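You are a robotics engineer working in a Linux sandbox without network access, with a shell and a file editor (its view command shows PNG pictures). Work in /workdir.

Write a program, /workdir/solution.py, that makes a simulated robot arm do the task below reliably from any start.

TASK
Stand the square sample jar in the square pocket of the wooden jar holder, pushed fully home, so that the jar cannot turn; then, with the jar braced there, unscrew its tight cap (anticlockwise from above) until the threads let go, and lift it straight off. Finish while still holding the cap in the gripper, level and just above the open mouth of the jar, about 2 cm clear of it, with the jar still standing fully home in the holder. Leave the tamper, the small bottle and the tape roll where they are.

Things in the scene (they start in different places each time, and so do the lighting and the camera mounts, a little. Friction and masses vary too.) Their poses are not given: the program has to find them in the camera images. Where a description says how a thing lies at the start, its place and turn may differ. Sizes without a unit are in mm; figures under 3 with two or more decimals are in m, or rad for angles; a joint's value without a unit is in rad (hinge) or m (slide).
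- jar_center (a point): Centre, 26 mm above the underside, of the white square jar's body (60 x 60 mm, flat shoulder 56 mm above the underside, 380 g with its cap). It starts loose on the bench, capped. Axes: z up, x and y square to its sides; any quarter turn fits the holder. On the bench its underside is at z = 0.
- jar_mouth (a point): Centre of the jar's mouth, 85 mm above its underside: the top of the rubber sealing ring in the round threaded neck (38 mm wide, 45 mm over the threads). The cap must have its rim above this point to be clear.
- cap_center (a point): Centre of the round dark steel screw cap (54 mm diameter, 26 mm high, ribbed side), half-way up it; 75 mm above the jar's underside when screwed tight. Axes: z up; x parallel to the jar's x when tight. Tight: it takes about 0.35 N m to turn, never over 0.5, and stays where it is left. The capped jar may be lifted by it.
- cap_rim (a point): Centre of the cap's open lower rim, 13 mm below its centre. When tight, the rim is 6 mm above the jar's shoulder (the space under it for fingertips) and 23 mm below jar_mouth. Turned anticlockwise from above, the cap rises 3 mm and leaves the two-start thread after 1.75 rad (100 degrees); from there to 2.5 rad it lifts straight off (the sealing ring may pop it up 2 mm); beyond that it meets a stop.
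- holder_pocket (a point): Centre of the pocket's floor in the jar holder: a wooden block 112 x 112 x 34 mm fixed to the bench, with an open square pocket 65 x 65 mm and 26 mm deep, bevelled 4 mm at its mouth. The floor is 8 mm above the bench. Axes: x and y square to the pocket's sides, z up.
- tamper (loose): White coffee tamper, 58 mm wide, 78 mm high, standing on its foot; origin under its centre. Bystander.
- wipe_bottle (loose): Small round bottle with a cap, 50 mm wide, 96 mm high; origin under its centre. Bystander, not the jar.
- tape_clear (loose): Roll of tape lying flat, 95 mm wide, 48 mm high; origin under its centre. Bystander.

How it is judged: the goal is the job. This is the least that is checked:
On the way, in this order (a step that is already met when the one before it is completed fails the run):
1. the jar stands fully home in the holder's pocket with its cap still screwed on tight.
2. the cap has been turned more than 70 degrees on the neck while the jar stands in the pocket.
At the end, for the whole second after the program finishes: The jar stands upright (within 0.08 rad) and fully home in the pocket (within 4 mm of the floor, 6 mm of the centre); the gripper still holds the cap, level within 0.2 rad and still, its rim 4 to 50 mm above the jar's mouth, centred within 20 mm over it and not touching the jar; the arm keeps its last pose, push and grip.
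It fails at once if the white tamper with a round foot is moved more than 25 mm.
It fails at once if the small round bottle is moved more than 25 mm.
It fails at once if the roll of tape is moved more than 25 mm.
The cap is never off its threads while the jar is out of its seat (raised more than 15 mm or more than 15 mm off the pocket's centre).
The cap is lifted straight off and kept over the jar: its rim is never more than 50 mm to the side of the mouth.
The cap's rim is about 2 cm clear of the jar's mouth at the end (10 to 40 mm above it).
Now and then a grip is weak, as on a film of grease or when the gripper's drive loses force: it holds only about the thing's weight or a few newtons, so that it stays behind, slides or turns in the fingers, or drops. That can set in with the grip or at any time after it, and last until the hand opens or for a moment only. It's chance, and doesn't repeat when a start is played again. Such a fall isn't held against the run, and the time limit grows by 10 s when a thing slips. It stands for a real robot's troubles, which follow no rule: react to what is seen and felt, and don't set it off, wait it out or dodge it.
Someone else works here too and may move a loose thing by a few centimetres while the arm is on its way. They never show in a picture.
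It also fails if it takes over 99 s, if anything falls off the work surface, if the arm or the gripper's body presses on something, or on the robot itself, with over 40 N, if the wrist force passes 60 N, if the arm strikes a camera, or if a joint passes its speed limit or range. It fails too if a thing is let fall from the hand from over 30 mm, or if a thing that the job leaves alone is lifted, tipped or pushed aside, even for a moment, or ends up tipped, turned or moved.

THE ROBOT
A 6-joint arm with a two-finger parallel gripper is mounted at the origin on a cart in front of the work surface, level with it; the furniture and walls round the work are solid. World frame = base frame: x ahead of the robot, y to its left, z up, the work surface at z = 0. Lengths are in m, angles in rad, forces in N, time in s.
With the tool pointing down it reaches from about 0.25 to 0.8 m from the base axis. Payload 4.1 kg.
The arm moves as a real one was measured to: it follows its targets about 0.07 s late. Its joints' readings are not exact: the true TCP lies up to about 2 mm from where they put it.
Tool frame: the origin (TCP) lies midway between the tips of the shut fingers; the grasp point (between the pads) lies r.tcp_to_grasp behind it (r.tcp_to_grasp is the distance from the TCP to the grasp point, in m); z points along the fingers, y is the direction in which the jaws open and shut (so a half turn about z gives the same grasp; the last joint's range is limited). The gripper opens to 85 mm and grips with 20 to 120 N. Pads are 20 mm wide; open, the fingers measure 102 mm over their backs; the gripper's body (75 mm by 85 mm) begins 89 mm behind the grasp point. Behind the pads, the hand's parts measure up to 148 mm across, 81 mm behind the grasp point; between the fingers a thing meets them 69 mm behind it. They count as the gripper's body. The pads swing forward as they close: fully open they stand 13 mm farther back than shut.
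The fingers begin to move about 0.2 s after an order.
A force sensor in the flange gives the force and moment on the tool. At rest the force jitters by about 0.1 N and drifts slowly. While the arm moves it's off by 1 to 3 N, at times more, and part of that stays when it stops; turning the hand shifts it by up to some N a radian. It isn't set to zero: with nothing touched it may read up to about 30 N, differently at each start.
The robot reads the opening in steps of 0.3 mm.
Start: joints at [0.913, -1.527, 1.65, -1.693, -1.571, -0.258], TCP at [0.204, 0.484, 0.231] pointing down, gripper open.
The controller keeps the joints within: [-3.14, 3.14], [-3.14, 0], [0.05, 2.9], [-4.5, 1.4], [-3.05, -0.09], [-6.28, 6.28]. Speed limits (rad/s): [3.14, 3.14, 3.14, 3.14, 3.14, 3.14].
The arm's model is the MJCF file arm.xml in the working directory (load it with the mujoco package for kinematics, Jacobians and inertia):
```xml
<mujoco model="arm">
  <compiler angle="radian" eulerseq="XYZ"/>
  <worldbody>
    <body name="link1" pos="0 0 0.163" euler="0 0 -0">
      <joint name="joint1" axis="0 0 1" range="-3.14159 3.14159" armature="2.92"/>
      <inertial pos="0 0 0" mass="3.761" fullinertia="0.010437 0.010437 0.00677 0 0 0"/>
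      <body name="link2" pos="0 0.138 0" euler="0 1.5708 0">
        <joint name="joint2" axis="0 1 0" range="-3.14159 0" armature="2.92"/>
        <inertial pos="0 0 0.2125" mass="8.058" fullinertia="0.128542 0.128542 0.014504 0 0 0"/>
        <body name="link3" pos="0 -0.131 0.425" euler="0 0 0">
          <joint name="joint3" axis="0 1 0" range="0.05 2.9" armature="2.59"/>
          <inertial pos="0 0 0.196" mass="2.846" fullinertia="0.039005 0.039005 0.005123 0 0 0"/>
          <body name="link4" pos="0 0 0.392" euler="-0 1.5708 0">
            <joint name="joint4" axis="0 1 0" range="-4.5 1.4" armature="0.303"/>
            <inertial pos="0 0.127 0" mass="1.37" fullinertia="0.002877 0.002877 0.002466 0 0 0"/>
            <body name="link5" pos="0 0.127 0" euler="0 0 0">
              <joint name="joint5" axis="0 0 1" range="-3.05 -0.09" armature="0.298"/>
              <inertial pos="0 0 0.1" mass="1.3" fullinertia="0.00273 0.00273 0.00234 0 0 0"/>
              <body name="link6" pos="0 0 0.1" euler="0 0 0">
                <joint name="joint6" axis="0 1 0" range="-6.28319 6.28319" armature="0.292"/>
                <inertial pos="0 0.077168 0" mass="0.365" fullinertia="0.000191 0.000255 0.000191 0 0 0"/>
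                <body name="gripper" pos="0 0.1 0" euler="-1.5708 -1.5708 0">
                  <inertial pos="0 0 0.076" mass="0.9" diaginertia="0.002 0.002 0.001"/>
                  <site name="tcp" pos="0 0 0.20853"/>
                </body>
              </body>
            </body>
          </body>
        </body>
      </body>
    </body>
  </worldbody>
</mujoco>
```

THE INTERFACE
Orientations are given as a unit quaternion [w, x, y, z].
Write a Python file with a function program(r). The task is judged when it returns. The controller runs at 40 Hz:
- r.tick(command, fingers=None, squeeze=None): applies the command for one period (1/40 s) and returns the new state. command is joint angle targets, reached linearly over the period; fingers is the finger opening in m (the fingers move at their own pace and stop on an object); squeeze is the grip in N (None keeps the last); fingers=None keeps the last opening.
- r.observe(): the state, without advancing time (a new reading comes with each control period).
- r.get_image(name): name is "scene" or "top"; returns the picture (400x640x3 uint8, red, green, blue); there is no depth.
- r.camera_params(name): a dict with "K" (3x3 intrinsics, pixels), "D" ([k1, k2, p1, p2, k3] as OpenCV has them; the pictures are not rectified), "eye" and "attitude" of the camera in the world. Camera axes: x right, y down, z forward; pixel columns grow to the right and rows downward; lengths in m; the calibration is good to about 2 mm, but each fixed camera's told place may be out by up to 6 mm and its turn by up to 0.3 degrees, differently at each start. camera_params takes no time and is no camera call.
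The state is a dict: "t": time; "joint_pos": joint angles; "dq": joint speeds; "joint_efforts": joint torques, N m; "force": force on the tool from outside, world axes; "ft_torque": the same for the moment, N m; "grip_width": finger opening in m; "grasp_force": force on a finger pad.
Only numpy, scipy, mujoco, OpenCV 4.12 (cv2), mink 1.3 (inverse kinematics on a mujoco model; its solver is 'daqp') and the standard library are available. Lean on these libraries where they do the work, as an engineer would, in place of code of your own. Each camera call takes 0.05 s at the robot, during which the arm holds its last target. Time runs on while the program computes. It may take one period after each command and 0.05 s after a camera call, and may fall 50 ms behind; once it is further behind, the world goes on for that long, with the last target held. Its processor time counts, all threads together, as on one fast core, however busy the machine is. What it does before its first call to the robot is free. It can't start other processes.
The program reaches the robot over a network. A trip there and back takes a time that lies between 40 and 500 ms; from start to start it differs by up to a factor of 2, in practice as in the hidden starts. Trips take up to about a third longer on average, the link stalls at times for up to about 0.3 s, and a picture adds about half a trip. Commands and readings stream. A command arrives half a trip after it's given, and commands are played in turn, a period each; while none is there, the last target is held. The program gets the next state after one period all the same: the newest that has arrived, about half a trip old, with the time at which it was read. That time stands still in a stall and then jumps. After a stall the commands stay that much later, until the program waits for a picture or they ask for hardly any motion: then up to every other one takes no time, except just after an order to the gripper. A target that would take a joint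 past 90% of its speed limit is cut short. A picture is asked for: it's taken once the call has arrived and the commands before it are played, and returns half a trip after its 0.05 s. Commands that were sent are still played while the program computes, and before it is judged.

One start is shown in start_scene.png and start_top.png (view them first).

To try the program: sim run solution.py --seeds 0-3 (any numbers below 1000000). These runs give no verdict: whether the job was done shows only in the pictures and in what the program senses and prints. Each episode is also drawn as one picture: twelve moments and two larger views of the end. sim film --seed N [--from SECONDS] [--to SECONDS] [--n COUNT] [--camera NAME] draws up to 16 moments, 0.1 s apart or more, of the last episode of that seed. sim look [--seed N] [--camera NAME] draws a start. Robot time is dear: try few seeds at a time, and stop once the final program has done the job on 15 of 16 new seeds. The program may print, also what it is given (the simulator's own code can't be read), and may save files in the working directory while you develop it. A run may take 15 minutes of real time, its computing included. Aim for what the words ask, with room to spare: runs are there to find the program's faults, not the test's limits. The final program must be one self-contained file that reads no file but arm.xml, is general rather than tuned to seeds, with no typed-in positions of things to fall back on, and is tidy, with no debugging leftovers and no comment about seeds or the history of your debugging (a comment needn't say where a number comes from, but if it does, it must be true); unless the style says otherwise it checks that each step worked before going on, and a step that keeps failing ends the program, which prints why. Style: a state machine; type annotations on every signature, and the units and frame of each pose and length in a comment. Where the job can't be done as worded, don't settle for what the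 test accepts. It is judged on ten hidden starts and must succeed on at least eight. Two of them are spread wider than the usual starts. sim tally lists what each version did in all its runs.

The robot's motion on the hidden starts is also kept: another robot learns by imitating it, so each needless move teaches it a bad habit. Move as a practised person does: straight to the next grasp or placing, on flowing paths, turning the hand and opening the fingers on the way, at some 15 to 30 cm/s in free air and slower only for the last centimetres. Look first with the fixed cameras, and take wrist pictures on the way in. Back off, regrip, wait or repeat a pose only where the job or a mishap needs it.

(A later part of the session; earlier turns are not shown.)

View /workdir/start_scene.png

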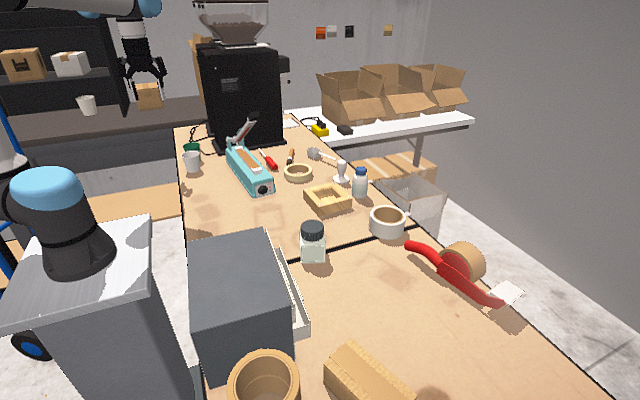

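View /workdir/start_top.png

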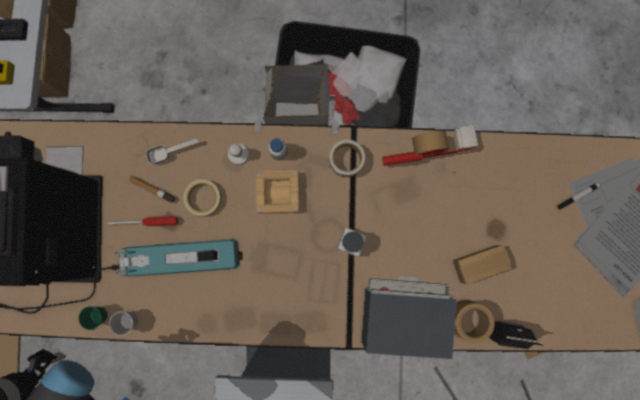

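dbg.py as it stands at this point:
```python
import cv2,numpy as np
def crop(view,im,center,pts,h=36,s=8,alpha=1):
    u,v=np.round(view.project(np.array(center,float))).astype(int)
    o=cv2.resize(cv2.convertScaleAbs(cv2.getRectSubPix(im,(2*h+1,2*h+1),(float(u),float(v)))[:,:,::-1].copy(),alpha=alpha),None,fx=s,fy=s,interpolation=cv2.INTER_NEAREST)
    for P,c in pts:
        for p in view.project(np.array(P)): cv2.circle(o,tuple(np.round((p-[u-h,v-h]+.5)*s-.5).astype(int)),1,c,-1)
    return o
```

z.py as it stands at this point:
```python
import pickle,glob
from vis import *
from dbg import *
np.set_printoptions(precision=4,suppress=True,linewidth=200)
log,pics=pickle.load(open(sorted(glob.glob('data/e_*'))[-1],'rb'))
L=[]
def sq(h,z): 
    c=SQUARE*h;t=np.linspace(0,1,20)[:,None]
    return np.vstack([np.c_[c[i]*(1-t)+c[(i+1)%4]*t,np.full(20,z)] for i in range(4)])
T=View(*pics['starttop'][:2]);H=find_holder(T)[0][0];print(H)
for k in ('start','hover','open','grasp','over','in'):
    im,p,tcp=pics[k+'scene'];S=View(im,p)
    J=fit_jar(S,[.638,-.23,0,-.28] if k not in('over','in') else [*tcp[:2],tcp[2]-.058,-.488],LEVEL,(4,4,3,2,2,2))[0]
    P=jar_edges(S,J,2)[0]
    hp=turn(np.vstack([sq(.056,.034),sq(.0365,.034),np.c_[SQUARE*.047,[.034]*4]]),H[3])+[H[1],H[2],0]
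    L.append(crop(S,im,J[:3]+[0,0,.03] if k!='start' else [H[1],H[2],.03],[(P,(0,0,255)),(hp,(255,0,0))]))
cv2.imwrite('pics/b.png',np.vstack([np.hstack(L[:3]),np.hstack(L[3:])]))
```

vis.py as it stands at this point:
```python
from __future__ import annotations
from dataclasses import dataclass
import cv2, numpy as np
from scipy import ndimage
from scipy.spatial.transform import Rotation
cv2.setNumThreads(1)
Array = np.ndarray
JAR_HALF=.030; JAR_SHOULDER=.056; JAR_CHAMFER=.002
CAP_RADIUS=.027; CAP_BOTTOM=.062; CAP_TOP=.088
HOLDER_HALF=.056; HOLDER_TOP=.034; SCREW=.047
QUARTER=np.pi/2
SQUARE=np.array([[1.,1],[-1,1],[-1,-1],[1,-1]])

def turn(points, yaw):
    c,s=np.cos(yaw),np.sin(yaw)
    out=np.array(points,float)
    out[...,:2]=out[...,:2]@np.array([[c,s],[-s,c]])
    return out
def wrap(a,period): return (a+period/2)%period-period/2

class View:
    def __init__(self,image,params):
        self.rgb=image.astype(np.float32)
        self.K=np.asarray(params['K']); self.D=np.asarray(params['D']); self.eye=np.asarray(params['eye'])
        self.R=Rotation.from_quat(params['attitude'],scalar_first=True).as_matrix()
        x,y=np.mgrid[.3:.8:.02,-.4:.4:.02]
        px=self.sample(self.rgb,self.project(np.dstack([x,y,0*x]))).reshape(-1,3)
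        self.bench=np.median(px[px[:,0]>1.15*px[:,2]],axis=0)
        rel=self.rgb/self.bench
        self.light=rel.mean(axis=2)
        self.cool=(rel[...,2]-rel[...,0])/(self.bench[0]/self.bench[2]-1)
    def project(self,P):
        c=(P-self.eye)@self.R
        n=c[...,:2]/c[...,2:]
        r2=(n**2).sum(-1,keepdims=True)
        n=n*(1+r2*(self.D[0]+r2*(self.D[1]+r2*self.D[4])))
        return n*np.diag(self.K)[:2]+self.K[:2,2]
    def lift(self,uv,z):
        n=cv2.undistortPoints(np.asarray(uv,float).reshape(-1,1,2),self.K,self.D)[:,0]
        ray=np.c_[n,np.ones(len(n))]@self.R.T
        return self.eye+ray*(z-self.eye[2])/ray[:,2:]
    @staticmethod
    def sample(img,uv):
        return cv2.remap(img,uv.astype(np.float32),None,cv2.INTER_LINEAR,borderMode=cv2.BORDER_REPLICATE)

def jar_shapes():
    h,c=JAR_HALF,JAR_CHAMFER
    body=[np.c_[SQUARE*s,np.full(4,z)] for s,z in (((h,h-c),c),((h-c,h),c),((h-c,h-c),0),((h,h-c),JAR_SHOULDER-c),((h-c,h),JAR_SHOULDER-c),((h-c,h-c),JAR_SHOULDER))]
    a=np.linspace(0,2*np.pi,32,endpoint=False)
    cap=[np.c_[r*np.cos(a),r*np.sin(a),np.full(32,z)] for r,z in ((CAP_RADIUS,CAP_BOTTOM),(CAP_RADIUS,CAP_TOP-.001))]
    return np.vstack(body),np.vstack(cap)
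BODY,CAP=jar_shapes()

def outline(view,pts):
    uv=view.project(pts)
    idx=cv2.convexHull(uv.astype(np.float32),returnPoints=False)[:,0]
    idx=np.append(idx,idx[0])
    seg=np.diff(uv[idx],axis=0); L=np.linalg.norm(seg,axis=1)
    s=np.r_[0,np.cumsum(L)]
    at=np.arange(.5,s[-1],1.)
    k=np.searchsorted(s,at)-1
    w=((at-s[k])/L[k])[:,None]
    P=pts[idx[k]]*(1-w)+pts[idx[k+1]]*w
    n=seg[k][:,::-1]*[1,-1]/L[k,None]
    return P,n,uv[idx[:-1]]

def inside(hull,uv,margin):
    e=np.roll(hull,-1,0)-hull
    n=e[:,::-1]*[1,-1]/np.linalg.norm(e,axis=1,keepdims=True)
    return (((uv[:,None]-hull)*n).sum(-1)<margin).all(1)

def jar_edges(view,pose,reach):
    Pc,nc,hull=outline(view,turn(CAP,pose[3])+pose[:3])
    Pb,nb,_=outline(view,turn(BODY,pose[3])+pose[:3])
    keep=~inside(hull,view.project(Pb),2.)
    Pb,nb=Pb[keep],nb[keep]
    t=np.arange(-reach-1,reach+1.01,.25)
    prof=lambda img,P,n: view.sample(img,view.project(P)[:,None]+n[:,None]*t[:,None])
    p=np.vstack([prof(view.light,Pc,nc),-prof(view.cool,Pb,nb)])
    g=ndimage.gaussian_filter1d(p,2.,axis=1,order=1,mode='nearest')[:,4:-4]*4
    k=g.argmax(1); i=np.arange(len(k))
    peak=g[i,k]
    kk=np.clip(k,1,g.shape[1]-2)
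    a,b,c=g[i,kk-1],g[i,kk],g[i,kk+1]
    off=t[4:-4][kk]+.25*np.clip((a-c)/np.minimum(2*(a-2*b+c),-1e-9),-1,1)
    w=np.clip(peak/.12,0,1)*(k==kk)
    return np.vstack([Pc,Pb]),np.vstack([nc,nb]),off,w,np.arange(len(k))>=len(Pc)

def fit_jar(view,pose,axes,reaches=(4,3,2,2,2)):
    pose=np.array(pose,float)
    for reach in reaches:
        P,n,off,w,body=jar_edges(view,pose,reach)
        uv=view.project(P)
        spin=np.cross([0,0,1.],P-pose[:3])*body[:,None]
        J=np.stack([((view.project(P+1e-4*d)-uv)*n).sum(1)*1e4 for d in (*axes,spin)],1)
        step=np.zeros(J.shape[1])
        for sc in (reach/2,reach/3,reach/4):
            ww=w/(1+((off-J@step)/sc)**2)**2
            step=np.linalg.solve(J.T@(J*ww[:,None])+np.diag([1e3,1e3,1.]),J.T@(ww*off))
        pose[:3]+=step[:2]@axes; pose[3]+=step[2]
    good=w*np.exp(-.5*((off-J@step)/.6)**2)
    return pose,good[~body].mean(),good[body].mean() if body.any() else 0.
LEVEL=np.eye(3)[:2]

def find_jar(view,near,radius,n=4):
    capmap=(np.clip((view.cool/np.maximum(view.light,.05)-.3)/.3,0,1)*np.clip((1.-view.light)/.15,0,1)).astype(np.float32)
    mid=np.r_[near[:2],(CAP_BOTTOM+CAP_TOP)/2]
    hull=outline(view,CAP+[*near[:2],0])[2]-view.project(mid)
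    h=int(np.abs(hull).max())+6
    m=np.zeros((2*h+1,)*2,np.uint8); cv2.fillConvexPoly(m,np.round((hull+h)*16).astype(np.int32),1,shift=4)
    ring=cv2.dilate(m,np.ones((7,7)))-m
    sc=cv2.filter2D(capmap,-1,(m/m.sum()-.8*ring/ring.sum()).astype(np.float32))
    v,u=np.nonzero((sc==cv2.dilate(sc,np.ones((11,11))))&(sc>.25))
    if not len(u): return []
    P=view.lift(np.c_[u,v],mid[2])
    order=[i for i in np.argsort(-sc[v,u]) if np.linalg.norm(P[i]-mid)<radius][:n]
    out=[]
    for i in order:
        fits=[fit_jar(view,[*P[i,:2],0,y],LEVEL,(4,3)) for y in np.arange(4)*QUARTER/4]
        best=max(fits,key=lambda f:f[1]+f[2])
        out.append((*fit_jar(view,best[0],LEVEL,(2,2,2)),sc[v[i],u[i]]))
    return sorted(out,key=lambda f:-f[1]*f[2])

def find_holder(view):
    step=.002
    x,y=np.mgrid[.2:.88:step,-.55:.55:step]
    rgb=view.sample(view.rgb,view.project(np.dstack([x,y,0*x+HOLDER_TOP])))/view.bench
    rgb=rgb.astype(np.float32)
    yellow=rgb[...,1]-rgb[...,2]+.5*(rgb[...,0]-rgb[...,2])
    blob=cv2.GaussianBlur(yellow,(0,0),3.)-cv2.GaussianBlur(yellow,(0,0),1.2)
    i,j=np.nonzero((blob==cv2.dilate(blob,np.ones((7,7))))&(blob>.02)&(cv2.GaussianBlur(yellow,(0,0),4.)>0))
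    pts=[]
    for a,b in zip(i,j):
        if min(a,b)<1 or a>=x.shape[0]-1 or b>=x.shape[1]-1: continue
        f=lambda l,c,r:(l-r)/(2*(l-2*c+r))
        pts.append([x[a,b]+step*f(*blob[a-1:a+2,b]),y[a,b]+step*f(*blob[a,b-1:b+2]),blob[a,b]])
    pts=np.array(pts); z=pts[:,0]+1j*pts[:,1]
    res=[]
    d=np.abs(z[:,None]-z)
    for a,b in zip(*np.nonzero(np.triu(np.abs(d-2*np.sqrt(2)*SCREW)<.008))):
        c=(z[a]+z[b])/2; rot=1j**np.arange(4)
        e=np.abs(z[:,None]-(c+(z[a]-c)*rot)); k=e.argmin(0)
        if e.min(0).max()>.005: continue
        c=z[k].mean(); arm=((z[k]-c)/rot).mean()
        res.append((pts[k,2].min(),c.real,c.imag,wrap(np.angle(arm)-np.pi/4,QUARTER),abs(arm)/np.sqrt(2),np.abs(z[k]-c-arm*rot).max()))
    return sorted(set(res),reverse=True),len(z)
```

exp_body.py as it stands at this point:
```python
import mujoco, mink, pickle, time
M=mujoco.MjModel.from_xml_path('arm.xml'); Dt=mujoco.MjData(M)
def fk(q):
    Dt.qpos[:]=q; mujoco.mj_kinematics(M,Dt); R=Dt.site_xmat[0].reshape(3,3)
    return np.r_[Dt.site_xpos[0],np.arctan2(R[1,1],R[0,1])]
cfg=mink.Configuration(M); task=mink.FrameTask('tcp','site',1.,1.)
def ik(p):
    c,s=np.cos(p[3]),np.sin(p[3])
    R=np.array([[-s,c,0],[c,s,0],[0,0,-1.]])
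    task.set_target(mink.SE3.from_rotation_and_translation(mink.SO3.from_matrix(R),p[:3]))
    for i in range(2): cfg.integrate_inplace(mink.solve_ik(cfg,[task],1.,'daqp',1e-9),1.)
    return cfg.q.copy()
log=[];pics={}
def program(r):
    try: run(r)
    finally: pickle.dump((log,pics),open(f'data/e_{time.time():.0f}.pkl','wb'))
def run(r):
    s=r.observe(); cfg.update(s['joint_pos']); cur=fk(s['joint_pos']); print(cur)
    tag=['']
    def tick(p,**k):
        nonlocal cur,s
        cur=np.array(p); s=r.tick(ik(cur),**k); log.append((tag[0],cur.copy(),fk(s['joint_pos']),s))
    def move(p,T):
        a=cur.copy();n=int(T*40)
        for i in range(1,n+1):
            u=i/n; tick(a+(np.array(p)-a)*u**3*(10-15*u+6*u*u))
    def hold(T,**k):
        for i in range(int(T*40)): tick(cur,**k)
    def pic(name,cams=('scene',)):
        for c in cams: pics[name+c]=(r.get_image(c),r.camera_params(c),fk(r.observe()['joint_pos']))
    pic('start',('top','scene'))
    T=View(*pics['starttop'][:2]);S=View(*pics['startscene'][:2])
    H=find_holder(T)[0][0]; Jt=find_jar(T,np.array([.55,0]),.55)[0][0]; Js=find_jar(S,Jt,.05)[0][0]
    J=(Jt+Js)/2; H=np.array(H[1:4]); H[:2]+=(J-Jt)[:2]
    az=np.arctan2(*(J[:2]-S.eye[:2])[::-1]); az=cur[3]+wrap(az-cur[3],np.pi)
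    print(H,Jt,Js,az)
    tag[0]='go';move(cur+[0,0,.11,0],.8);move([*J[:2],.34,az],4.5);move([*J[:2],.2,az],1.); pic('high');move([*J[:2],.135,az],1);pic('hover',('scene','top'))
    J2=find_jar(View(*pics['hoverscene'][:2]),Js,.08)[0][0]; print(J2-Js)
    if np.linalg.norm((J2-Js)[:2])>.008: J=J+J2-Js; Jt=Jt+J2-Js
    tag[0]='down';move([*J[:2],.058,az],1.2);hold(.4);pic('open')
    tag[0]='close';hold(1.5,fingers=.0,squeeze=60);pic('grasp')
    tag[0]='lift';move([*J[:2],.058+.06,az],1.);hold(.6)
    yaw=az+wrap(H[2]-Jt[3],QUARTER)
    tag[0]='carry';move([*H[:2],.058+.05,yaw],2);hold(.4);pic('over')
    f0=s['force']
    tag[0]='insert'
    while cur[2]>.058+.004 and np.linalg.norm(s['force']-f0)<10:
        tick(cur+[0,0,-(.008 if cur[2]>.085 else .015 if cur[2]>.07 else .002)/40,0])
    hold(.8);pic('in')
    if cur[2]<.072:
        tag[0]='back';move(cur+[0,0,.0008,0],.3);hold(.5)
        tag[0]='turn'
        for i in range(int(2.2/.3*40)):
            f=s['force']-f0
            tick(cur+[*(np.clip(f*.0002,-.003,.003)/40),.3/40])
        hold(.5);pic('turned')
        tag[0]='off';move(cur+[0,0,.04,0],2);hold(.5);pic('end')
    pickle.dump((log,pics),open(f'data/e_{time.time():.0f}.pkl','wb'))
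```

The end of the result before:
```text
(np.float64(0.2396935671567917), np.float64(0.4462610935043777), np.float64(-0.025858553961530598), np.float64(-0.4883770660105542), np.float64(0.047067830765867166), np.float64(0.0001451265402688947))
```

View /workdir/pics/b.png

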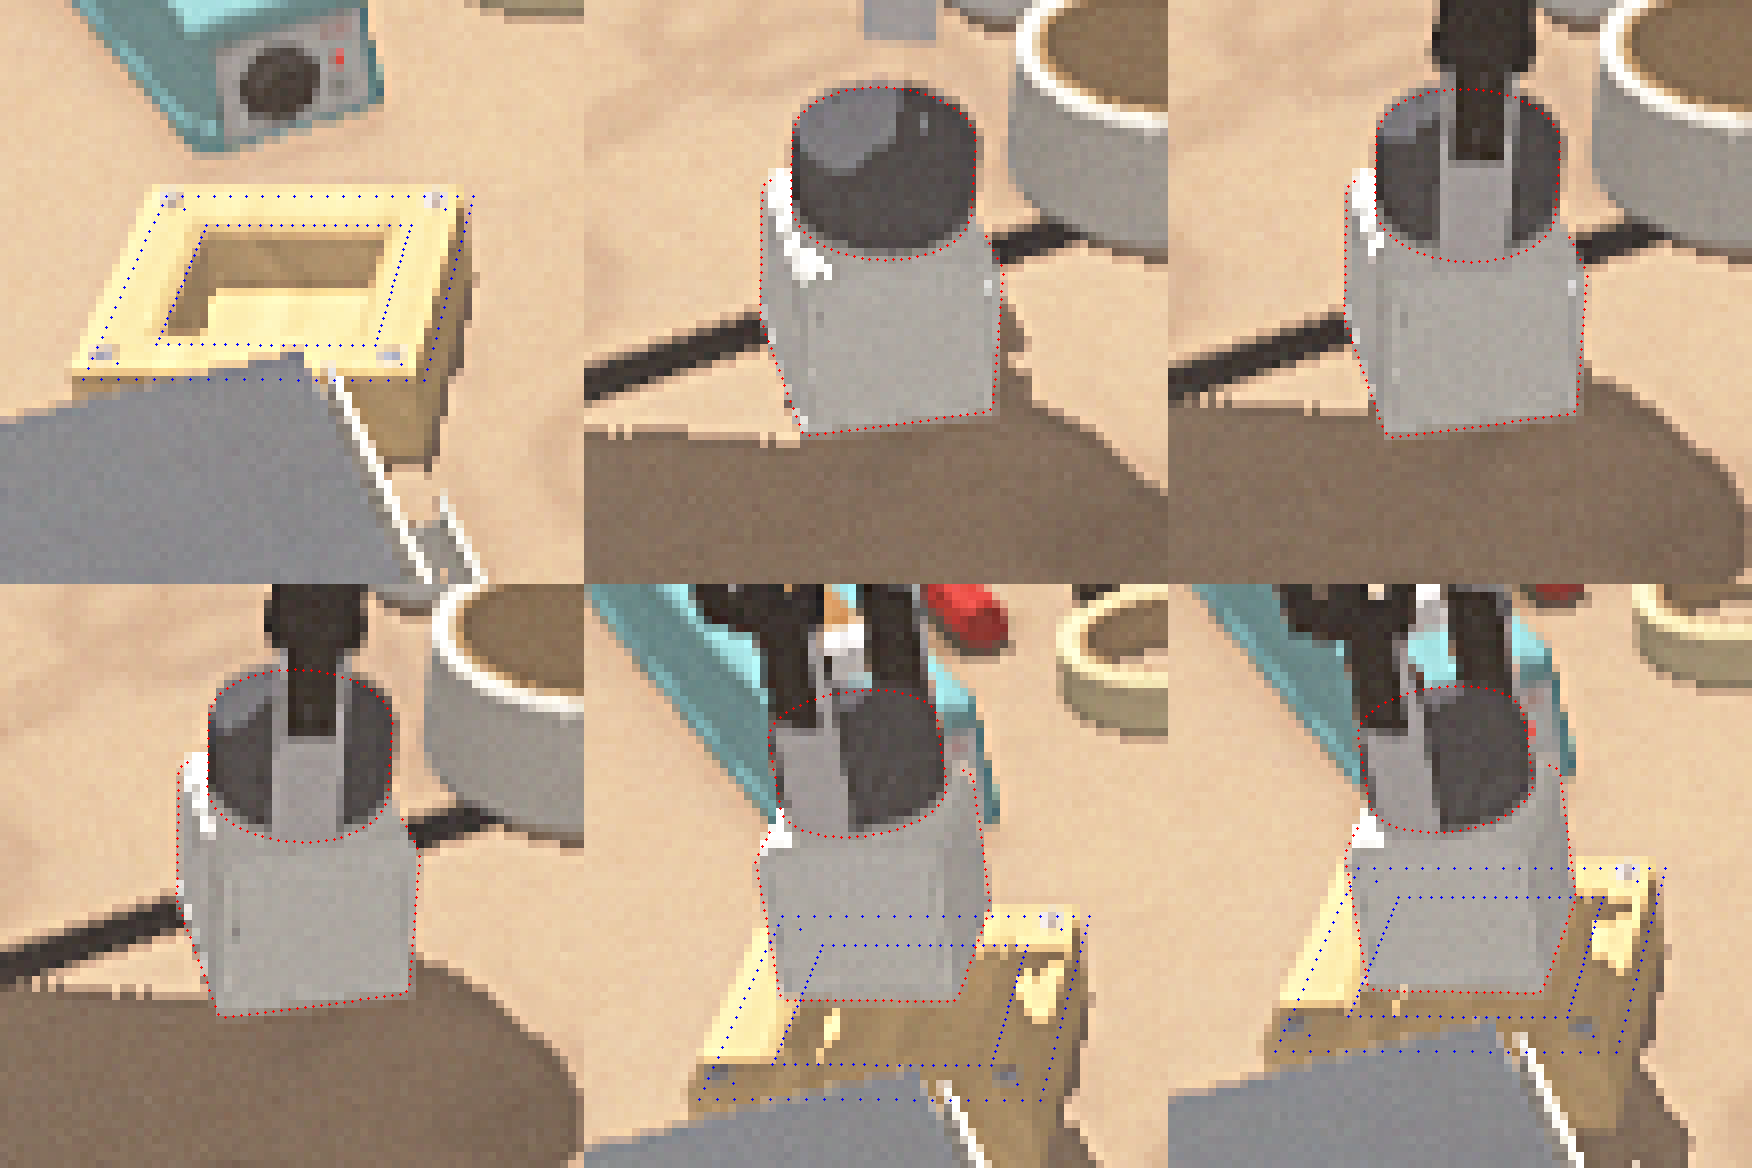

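```bash
cd /workdir; cat > t2.py <<'E'
import pickle,glob,time
from vis import *
from dbg import *
np.set_printoptions(precision=1,suppress=True,linewidth=200)
def holder_scene(S,H):
    rel=S.rgb/S.bench
    yellow=(rel[...,1]-rel[...,2]+.5*(rel[...,0]-rel[...,2])).astype(np.float32)
    hat=cv2.morphologyEx(yellow,cv2.MORPH_BLACKHAT,np.ones((5,5),np.uint8))
    hat=cv2.GaussianBlur(hat,(0,0),.7)
    dx,dy=np.mgrid[-.022:.0221:.00025,-.022:.0221:.00025]
    sc=0
    for c in turn(np.c_[SQUARE*.047,[.034]*4],H[2])+[H[0],H[1],0]:
        sc=sc+np.sqrt(cv2.remap(hat,S.project(np.dstack([dx+c[0],dy+c[1],0*dx+c[2]])).astype(np.float32),None,cv2.INTER_CUBIC).clip(0)+.05)
    k=np.unravel_index(sc.argmax(),sc.shape)
    return np.array([H[0]+dx[k],H[1]+dy[k],H[2]]),sc.max()
def sq(h,z): 
    c=SQUARE*h;t=np.linspace(0,1,20)[:,None]
    return np.vstack([np.c_[c[i]*(1-t)+c[(i+1)%4]*t,np.full(20,z)] for i in range(4)])
L=[];R=[]
for i,f in enumerate(sorted(glob.glob('data/p_*.pkl'))):
    d=pickle.load(open(f,'rb'))
    T=View(d['top'],d['top_p']);S=View(d['scene'],d['scene_p'])
    H,n=find_holder(T)
    if not H: print(i,'none');continue
    H=np.array(H[0][1:4])
    J=find_jar(T,np.array([.55,0]),.55)[0][0]
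    Js=find_jar(S,J,.08)[0][0]
    Hs,sc=holder_scene(S,H)
    u=(J[:2]+H[:2])/2-S.eye[:2];u/=np.linalg.norm(u);A=np.array([u,[u[1],-u[0]]])*1e3
    print(i,'J',A@(Js-J)[:2],'H',A@(Hs-H)[:2],'diff',A@((Hs-H)[:2]-(Js-J)[:2]),round(sc,2)); R.append(A@((Hs-H)[:2]-(Js-J)[:2]))
    hp=turn(np.vstack([sq(.056,.034),sq(.0325,.03),np.c_[SQUARE*.047,[.034]*4]]),H[2])+[*Hs[:2],0]
    L.append(crop(S,d['scene'],[*Hs[:2],.03],[(hp,(255,0,0))],h=34,s=5))
print(np.median(R,0),np.std(R,0))
while len(L)<20:L.append(L[0]*0)
cv2.imwrite('pics/b.png',np.vstack([np.hstack(L[i:i+5]) for i in range(0,20,5)]))
E
python t2.py
```

View /workdir/pics/b.png

```text
0 J [-7.6  8.9] H [-5.2  8.3] diff [ 2.5 -0.6] 2.8
1 J [ 0.7 -2.7] H [ 6.1 -5.1] diff [ 5.4 -2.4] 2.62
2 J [-1.  -7.4] H [-0.2 -8.4] diff [ 0.8 -1. ] 2.57
3 J [ 3. -4.] H [ 2.6 -2.6] diff [-0.4  1.4] 3.14
4 J [-0.4  4.1] H [ 3.2 -0.1] diff [ 3.6 -4.2] 2.71
5 J [-0.5  3. ] H [1.3 1.3] diff [ 1.7 -1.7] 2.74
6 J [ 7.  -1.4] H [ 9.4 -2.1] diff [ 2.4 -0.7] 3.09
7 J [-3.9 -4.4] H [-1.3 -3. ] diff [2.6 1.4] 2.26
8 none
9 J [-2.4 -8.5] H [-0.2 -8.9] diff [ 2.2 -0.4] 2.39
10 J [2.6 1.4] H [7.2 0.6] diff [ 4.7 -0.9] 2.3
11 J [-0.1  2.7] H [-0.1  2. ] diff [ 0.  -0.7] 3.24
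12 J [-4.1 -5. ] H [-0.6 -5.2] diff [ 3.5 -0.2] 2.91
13 J [-7.   2.7] H [-7.8  2.8] diff [-0.8  0.1] 2.7
14 J [-1.9 -0.1] H [3.2 1. ] diff [5.1 1.1] 2.91
15 J [-6.1  2.8] H [-3.4  3.3] diff [2.7 0.5] 3.01
16 J [5.3 1.2] H [8.8 1.5] diff [3.5 0.3] 2.64
17 J [4.3 7.4] H [5.1 5. ] diff [ 0.8 -2.4] 2.91
18 J [5.3 7.2] H [-6.6  4.5] diff [-12.   -2.7] 2.68
19 J [-12.3  -6. ] H [-10.3  -6.7] diff [ 2.  -0.7] 2.77
[ 2.4 -0.7] [3.6 1.4]
```

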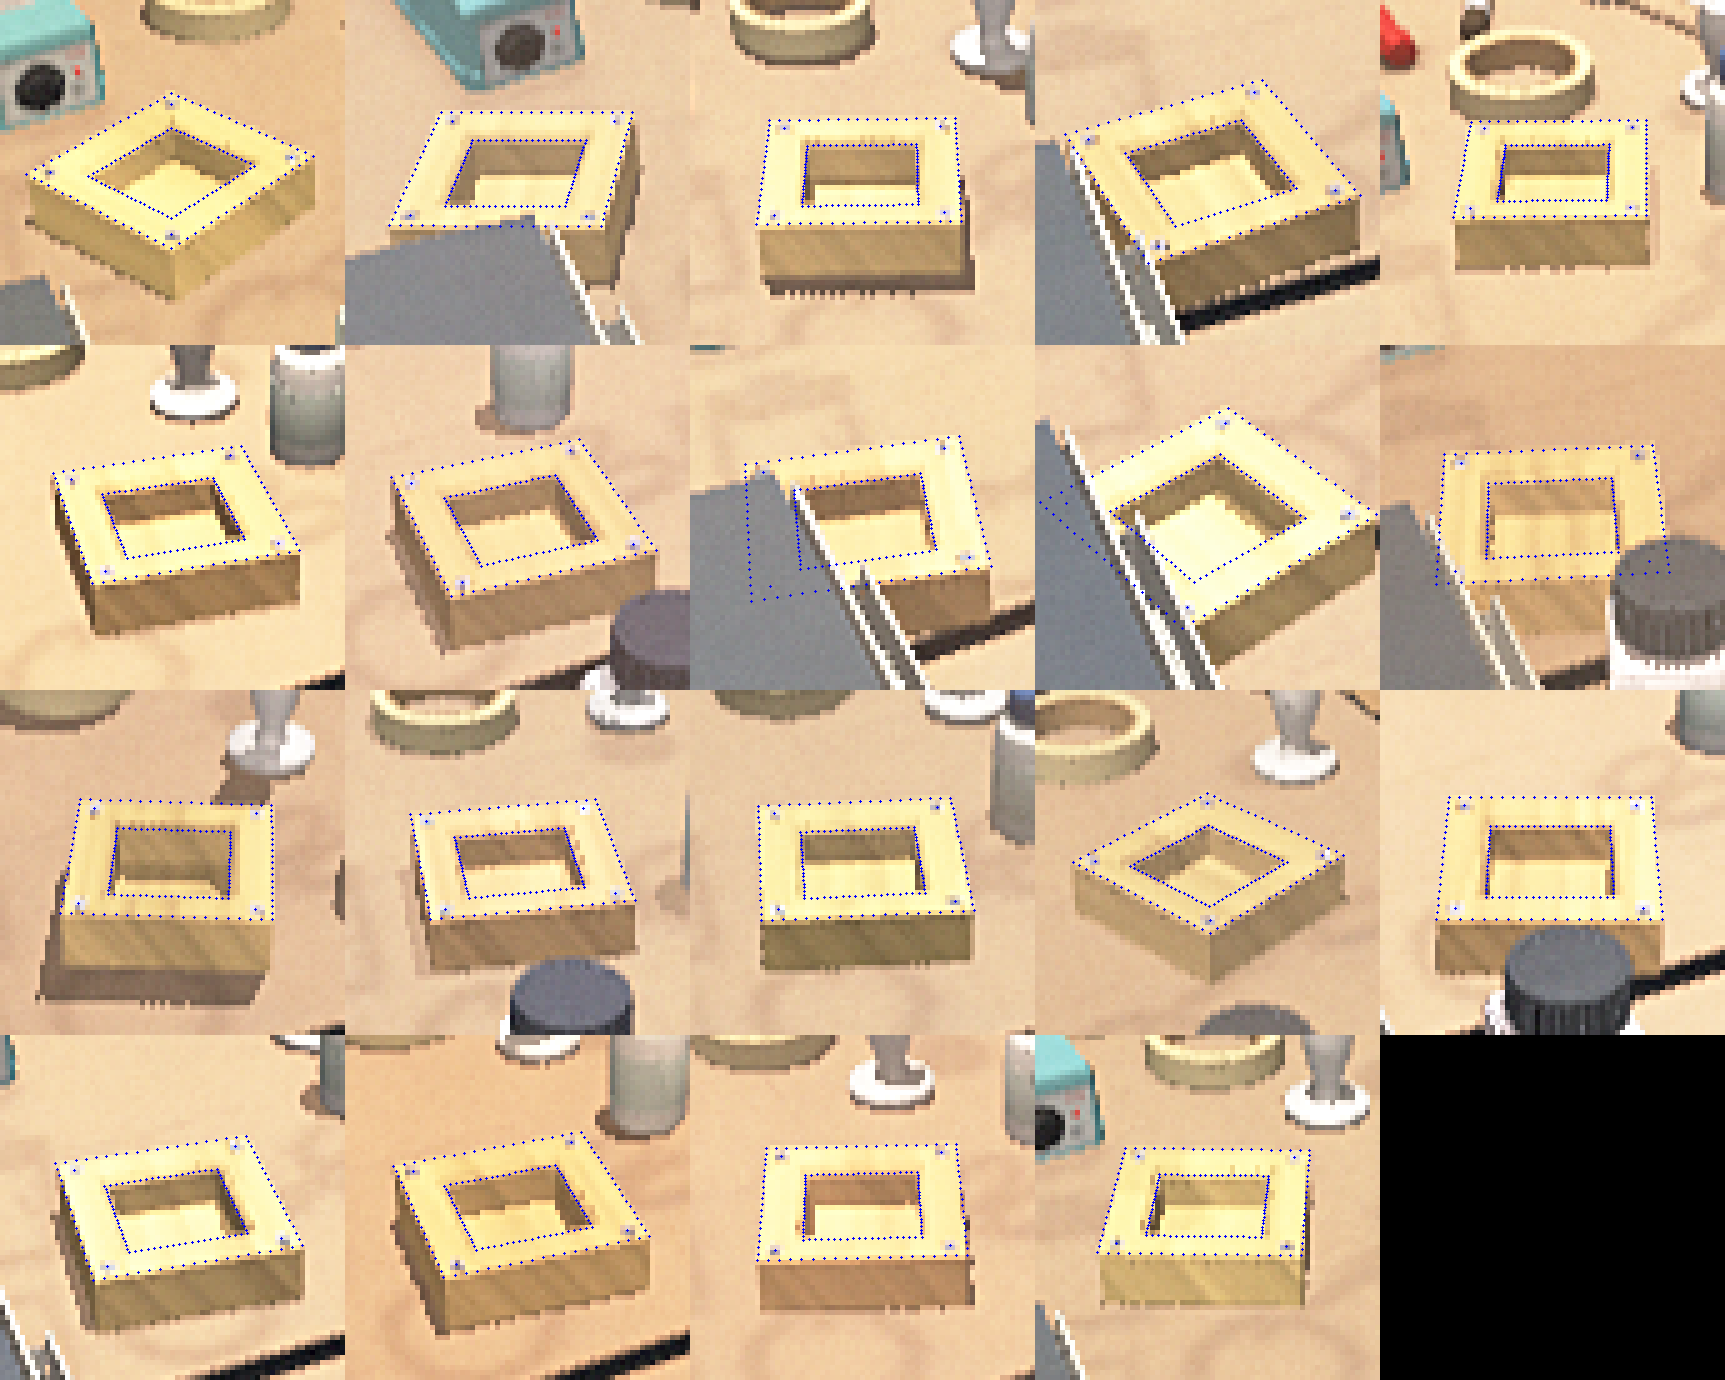

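```bash
cd /workdir; cat > z.py <<'E'
import pickle,glob
import numpy as np
np.set_printoptions(precision=2,suppress=True,linewidth=200)
log,pics=pickle.load(open(sorted(glob.glob('data/e_*'))[-1],'rb'))
for l in log:
    t=l[3]['t']
    if 13.4<t<13.85 or 15.2<t<15.7: print(round(t,2),l[2]*1e3,l[3]['force'],l[3]['ft_torque'],round(l[3]['grip_width']*1e3,1),round(l[3]['grasp_force'],1))
E
python z.py
cat > t3.py <<'E'
import pickle,glob,vis
from vis import *
from scipy.optimize import minimize
D=[]
for i,f in enumerate(sorted(glob.glob('data/p_*.pkl'))):
    if i in (4,17,18): continue
    d=pickle.load(open(f,'rb'))
    T=View(d['top'],d['top_p']);S=View(d['scene'],d['scene_p'])
    J=find_jar(T,np.array([.55,0]),.55)[0][0];Js=find_jar(S,J,.08)[0][0]
    D.append((S,Js));D.append((T,J))
def shapes(p):
    h,cv,cb,ct,sh,r,zb,zt,rt=np.array(p)/1e3
    body=[np.c_[SQUARE*s,np.full(4,z)] for s,z in (((h,h-cv),cb),((h-cv,h),cb),((h-cb,h-max(cb,cv)),0),((h-max(cb,cv),h-cb),0),((h,h-cv),sh-ct),((h-cv,h),sh-ct),((h-max(ct,cv),h-ct),sh),((h-ct,h-max(ct,cv)),sh))]
    a=np.linspace(0,2*np.pi,32,endpoint=False)
    cap=[np.c_[rr*np.cos(a),rr*np.sin(a),np.full(32,z)] for rr,z in ((r,zb),(r,zt-rt),(r-rt,zt))]
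    vis.BODY,vis.CAP=np.vstack(body),np.vstack(cap)
def f(p):
    shapes(p); return np.array([sum(fit_jar(v,J,LEVEL,(2,2))[1:]) for v,J in D]).reshape(-1,2).mean(0)
p=np.array([30,2,2,2,56,27,62,88,1.])
print(f(p))
for it in range(3):
    for k in (6,5,0,1,2,3,7,8):
        c=[p+np.eye(9)[k]*d for d in(-1,-.5,0,.5,1) if p[k]+d>=0]
        p=max(c,key=lambda q:f(q).sum())
    print(p,f(p))
E
python t3.py
```

```text
13.41 [ 639.45 -231.34   58.    995.71] [ -2.     3.92 -11.45] [ 0.21 -0.01 -0.04] 75.6 0.0
13.43 [ 639.45 -231.33   58.    995.72] [ -2.15   4.2  -11.29] [ 0.22 -0.02 -0.04] 71.9 0.0
13.46 [ 639.45 -231.34   58.    995.71] [ -2.02   4.16 -11.46] [ 0.21 -0.01 -0.05] 68.2 0.0
13.49 [ 639.45 -231.34   58.    995.71] [ -2.12   4.19 -11.33] [ 0.21 -0.01 -0.04] 63.2 0.0
13.52 [ 639.45 -231.34   58.    995.71] [ -1.94   4.23 -11.2 ] [ 0.21 -0.01 -0.04] 59.5 0.0
13.55 [ 639.4  -231.54   58.06  995.64] [ -2.55   2.13 -10.21] [-0.15  0.12 -0.04] 54.4 0.3
13.57 [ 639.56 -231.47   58.21  995.64] [-4.21  5.31 -2.25] [ 0.58  0.72 -0.05] 51.1 40.9
13.59 [ 639.63 -231.47   58.41  995.68] [-5.34  5.23 -1.18] [ 0.66  1.07 -0.06] 50.1 63.0
13.62 [ 639.65 -231.49   58.61  995.71] [-4.86  5.12 -1.79] [ 0.59  0.92 -0.05] 50.1 62.8
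13.64 [ 639.67 -231.5    58.73  995.72] [-5.18  4.78 -2.28] [ 0.63  1.   -0.05] 50.1 62.8
13.68 [ 639.66 -231.5    58.77  995.72] [-4.9   4.82 -3.17] [ 0.57  0.89 -0.05] 50.1 62.8
13.7 [ 639.65 -231.49   58.77  995.71] [-4.66  4.68 -3.18] [ 0.55  0.86 -0.05] 50.1 62.8
13.72 [ 639.66 -231.5    58.77  995.72] [-5.02  4.51 -3.15] [ 0.55  0.86 -0.05] 50.1 62.8
13.75 [ 639.66 -231.49   58.77  995.72] [-4.94  4.65 -3.13] [ 0.55  0.86 -0.05] 50.1 62.8
13.78 [ 639.66 -231.49   58.77  995.72] [-4.8   4.68 -3.21] [ 0.55  0.86 -0.05] 50.1 62.8
13.79 [ 639.66 -231.49   58.77  995.72] [-4.87  4.64 -3.3 ] [ 0.55  0.85 -0.05] 50.1 62.8
13.82 [ 639.66 -231.49   58.77  995.72] [-4.55  4.63 -3.17] [ 0.55  0.86 -0.05] 50.1 62.8
15.21 [ 639.66 -231.49   58.77  995.72] [-4.85  4.64 -3.3 ] [ 0.55  0.86 -0.04] 50.1 62.8
15.23 [ 639.66 -231.49   58.77  995.72] [-4.69  4.32 -3.22] [ 0.54  0.86 -0.05] 50.1 62.8
15.26 [ 639.66 -231.49   58.77  995.72] [-4.88  4.65 -3.17] [ 0.55  0.86 -0.05] 50.1 62.8
15.32 [ 639.66 -231.49   58.77  995.72] [-4.75  4.69 -3.26] [ 0.55  0.86 -0.05] 50.1 62.8
15.32 [ 639.66 -231.49   58.77  995.72] [-4.75  4.69 -3.26] [ 0.55  0.86 -0.05] 50.1 62.8
15.35 [ 639.66 -231.49   58.78  995.72] [-4.7   4.45 -3.29] [ 0.54  0.83 -0.05] 50.1 62.8
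15.38 [ 639.65 -231.49   58.81  995.71] [-4.32  4.38 -4.33] [ 0.49  0.74 -0.05] 50.1 62.7
15.42 [ 639.59 -231.45   58.92  995.71] [-3.36  3.6  -8.26] [ 0.27  0.32 -0.05] 50.1 62.3
15.44 [ 639.56 -231.44   59.04  995.7 ] [ -1.23   2.74 -12.49] [-0.   -0.21 -0.05] 50.1 62.2
15.46 [ 639.51 -231.4    59.16  995.7 ] [ -1.51   3.53 -14.96] [ 0.12 -0.08 -0.03] 50.1 62.7
15.48 [ 639.33 -231.29   59.36  995.7 ] [ -2.49   3.73 -16.13] [ 0.23  0.01 -0.04] 50.1 62.8
15.51 [ 639.18 -231.19   59.82  995.7 ] [ -2.19   3.55 -16.62] [ 0.22  0.02 -0.04] 50.1 62.8
15.53 [ 639.11 -231.14   60.59  995.7 ] [ -2.11   3.39 -16.8 ] [ 0.19 -0.02 -0.03] 50.1 62.8
15.56 [ 639.08 -231.12   61.64  995.7 ] [ -1.76   3.04 -16.47] [ 0.19 -0.03 -0.03] 50.1 62.8
15.57 [ 639.08 -231.12   62.49  995.7 ] [ -1.73   3.11 -16.17] [ 0.19 -0.03 -0.03] 50.1 62.8
15.6 [ 639.08 -231.12   63.96  995.7 ] [ -1.5    3.42 -16.27] [ 0.2  -0.03 -0.04] 50.1 62.8
15.62 [ 639.08 -231.12   65.65  995.7 ] [ -0.74   4.21 -16.48] [ 0.22 -0.05 -0.04] 50.1 62.8
15.67 [ 639.1  -231.13   68.92  995.71] [ -1.18   3.93 -17.01] [ 0.21 -0.03 -0.04] 50.1 62.8
15.69 [ 639.11 -231.13   71.12  995.71] [ -1.29   3.83 -16.64] [ 0.21 -0.03 -0.04] 50.1 62.8
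[1.61207278 1.50490472]
[30.   1.5  1.   2.5 56.  27.  63.  88.5  1. ] [1.65921215 1.5029738 ]
[30.   1.5  1.   2.5 56.  27.  63.  88.5  1. ] [1.65921215 1.5029738 ]
[30.   1.5  1.   2.5 56.  27.  63.  88.5  1. ] [1.65921215 1.5029738 ]
```

```bash
cd /workdir; python - <<'E'
s=open('vis.py').read()
a=s.index('def jar_shapes');b=s.index('BODY,CAP=jar')
s=s[:a]+'''def jar_shapes():
    h=JAR_HALF
    body=[np.c_[SQUARE*s,np.full(4,z)] for s,z in (((h,h-.0015),.001),((h-.0015,h),.001),((h-.001,h-.001),0),((h,h-.0015),JAR_SHOULDER-.0025),((h-.0015,h),JAR_SHOULDER-.0025),((h-.0025,h-.0025),JAR_SHOULDER))]
    a=np.linspace(0,2*np.pi,32,endpoint=False)
    cap=[np.c_[r*np.cos(a),r*np.sin(a),np.full(32,z)] for r,z in ((CAP_RADIUS,CAP_BOTTOM+.001),(CAP_RADIUS,CAP_TOP-.0005))]
    return np.vstack(body),np.vstack(cap)
'''+s[b:]
s+='''
def holder_scene(S,H):
    rel=S.rgb/S.bench
    yellow=(rel[...,1]-rel[...,2]+.5*(rel[...,0]-rel[...,2])).astype(np.float32)
    hat=cv2.morphologyEx(yellow,cv2.MORPH_BLACKHAT,np.ones((5,5),np.uint8))
    hat=cv2.GaussianBlur(hat,(0,0),.7)
    dx,dy=np.mgrid[-.022:.0221:.00025,-.022:.0221:.00025]
    sc=0
    for c in turn(np.c_[SQUARE*.047,[.0347]*4],H[2])+[H[0],H[1],0]:
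        sc=sc+np.sqrt(cv2.remap(hat,S.project(np.dstack([dx+c[0],dy+c[1],0*dx+c[2]])).astype(np.float32),None,cv2.INTER_CUBIC).clip(0)+.05)
    k=np.unravel_index(sc.argmax(),sc.shape)
    return np.array([H[0]+dx[k],H[1]+dy[k],H[2]]),sc.max()
def hand_offset(S,tcp,top=.13):
    d=tcp[:2]-S.eye[:2];d/=np.linalg.norm(d);lat=np.array([d[1],-d[0],0])
    step=.00025
    z,l=np.mgrid[-.01:top:.002,-.045:.045:step]
    im=S.sample(S.light,S.project(tcp[:3]+l[...,None]*lat+z[...,None]*[0,0,1.]))
    g=ndimage.gaussian_filter1d(im,4.,axis=1,order=1)
    g=np.sign(g)*np.sqrt(np.abs(g))
    cs=np.arange(180-64,180+65);w=np.arange(16,100)
    sc=np.array([np.maximum(-g[:,c+w]*g[:,c-w],0).sum() for c in cs])
    return l[0,cs[sc.argmax()]],lat,sc.max()/np.median(sc)
'''
open('vis.py','w').write(s)
s=open('exp_body.py').read()
a=s.index("    J2=find_jar")
s=s[:a]+'''    V=View(*pics['hoverscene'][:2]);J2=find_jar(V,Js,.08)[0][0]; print(J2-Js)
    off,lat,q=hand_offset(V,cur); print('hand',off,q)
    Hs=holder_scene(S,[*(H[:2]+(Js-J)[:2]),H[2]])[0]
    G=J2[:3]+(J-Js)[:3]; G=G+lat*((J2[:3]-G)@lat-off); J=G
    tag[0]='down';move([*J[:2],.058,az],1.2);hold(.4);pic('open')
    tag[0]='close';hold(1.5,fingers=.0,squeeze=60);pic('grasp')
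    f0=s['force']
    tag[0]='press'
    while s['force'][2]-f0[2]<12 and cur[2]>.053: tick(cur+[0,0,-.001/40,0])
    tag[0]='lift';move([*J[:2],.058+.06,az],1.);hold(.6);pic('up')
    yaw=az+wrap(H[2]-J2[3],QUARTER)
    tag[0]='carry';move([*Hs[:2],.058+.05,yaw],2);hold(.4);pic('over')
    for k,z in (('open',0),('grasp',0),('up',.059),('over',.049)):
        tcp=pics[k+'scene'][2];V=View(*pics[k+'scene'][:2]);d=np.array([-lat[1],lat[0]])
        K=fit_jar(V,[*tcp[:2],z,J2[3]+tcp[3]-az],LEVEL,(4,4,3,2,2,2));print(k,K,(K[0]-tcp)[:2]@d,(K[0]-tcp)[:2]@lat[:2],hand_offset(V,tcp)[0])
    K=K[0]; move(cur+[*(Hs[:2]-K[:2]),0,wrap(H[2]-K[3],QUARTER)],.4); print('aim',cur,Hs,H)
    f0=s['force']
    tag[0]='insert'
    while cur[2]>.058+.016 and np.linalg.norm(s['force']-f0)<10:
        tick(cur+[0,0,-.008/40,0])
    hold(.8);pic('in')
    if cur[2]<.076:
        c=cur.copy()
        for k in range(4):
            tag[0]=f'probe{k}';a=H[2]+k*QUARTER;f1=s['force'];u=np.array([np.cos(a),np.sin(a)])
            while -(s['force']-f1)[:2]@u<3 and np.linalg.norm(cur-c)<.008: tick(cur+[*(u*.003/40),0,0])
            hold(.3);move(c,.4);hold(.6)
        tag[0]='seat';f0=s['force']
        while s['force'][2]-f0[2]<8 and cur[2]>.06: tick(cur+[0,0,-.003/40,0])
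        hold(.8)
        tag[0]='back';move(cur+[0,0,.0008,0],.3);hold(.5)
        tag[0]='turn'
        for i in range(int(2.3/.3*40)):
            f=s['force']-f0-[0,0,5]
            tick(cur+[*(np.clip(f*.0001,-.003,.003)/40+[0,0,.003/1.75*.3/40*(i<245)]),.3/40])
        hold(.5);pic('turned')
        tag[0]='off';move(cur+[0,0,.04,0],2);hold(.5);pic('end')
'''
s=s.replace("pic('high');","").replace("pic('hover',('scene','top'))","pic('hover')")
open('exp_body.py','w').write(s)
E
cat vis.py exp_body.py > exp.py; sim run exp.py --seeds 0; python plot.py - 10 99
```

View /workdir/pics/a.png

```text
seed 0: ran (59.18 s, 0.28 s of it while the program computed)
  peaks (forces smoothed over 0.04 s; joint_speed as a share of its limit): {'wrist_N': 25.93, 'joint_speed': 0.43}
  printed:
    [ 0.20434128  0.48358428  0.23114848 -0.39978465]
    [ 0.44559506 -0.02445963 -0.48837707] [ 0.64048659 -0.23209351  0.          1.28720259] [ 0.63915451 -0.22929566  0.          1.27988533] 0.9957675106879273
    [-6.11828835e-05 -1.68069021e-04  0.00000000e+00 -1.56910503e+00]
    hand 0.0020000000000000018 4.062596
    open (array([ 0.63872554, -0.23001758,  0.        , -0.29242407]), np.float64(0.642177624744057), np.float64(0.9289113636792273)) 0.00014524561298901817 0.0019953785666306178 0.0015000000000000013
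    grasp (array([ 0.64013729, -0.22806747,  0.        , -0.28180778]), np.float64(0.6579310492013292), np.float64(0.9311246858816858)) 0.002604129599983451 0.0018274244772801627 0.0012500000000000011
    up (array([ 0.640215  , -0.22766829,  0.059     , -0.28935774]), np.float64(0.590930368780798), np.float64(0.8562893912475141)) 0.0029344980489026855 0.0022204026731255096 0.0017500000000000016
    over (array([ 0.44626804, -0.01270174,  0.049     , -0.49343945]), np.float64(0.4402358909921683), np.float64(0.796928121010109)) 0.007284802593922991 -0.0007443751283750969 0.011500000000000003
    aim [ 0.44008999 -0.02591968  0.108       0.80167252] [ 0.44317902 -0.01931071 -0.48837707] [ 0.44559506 -0.02445963 -0.48837707]
seed 0 drawn, picture: /workdir/pics/film_24_0.png
1 run
```

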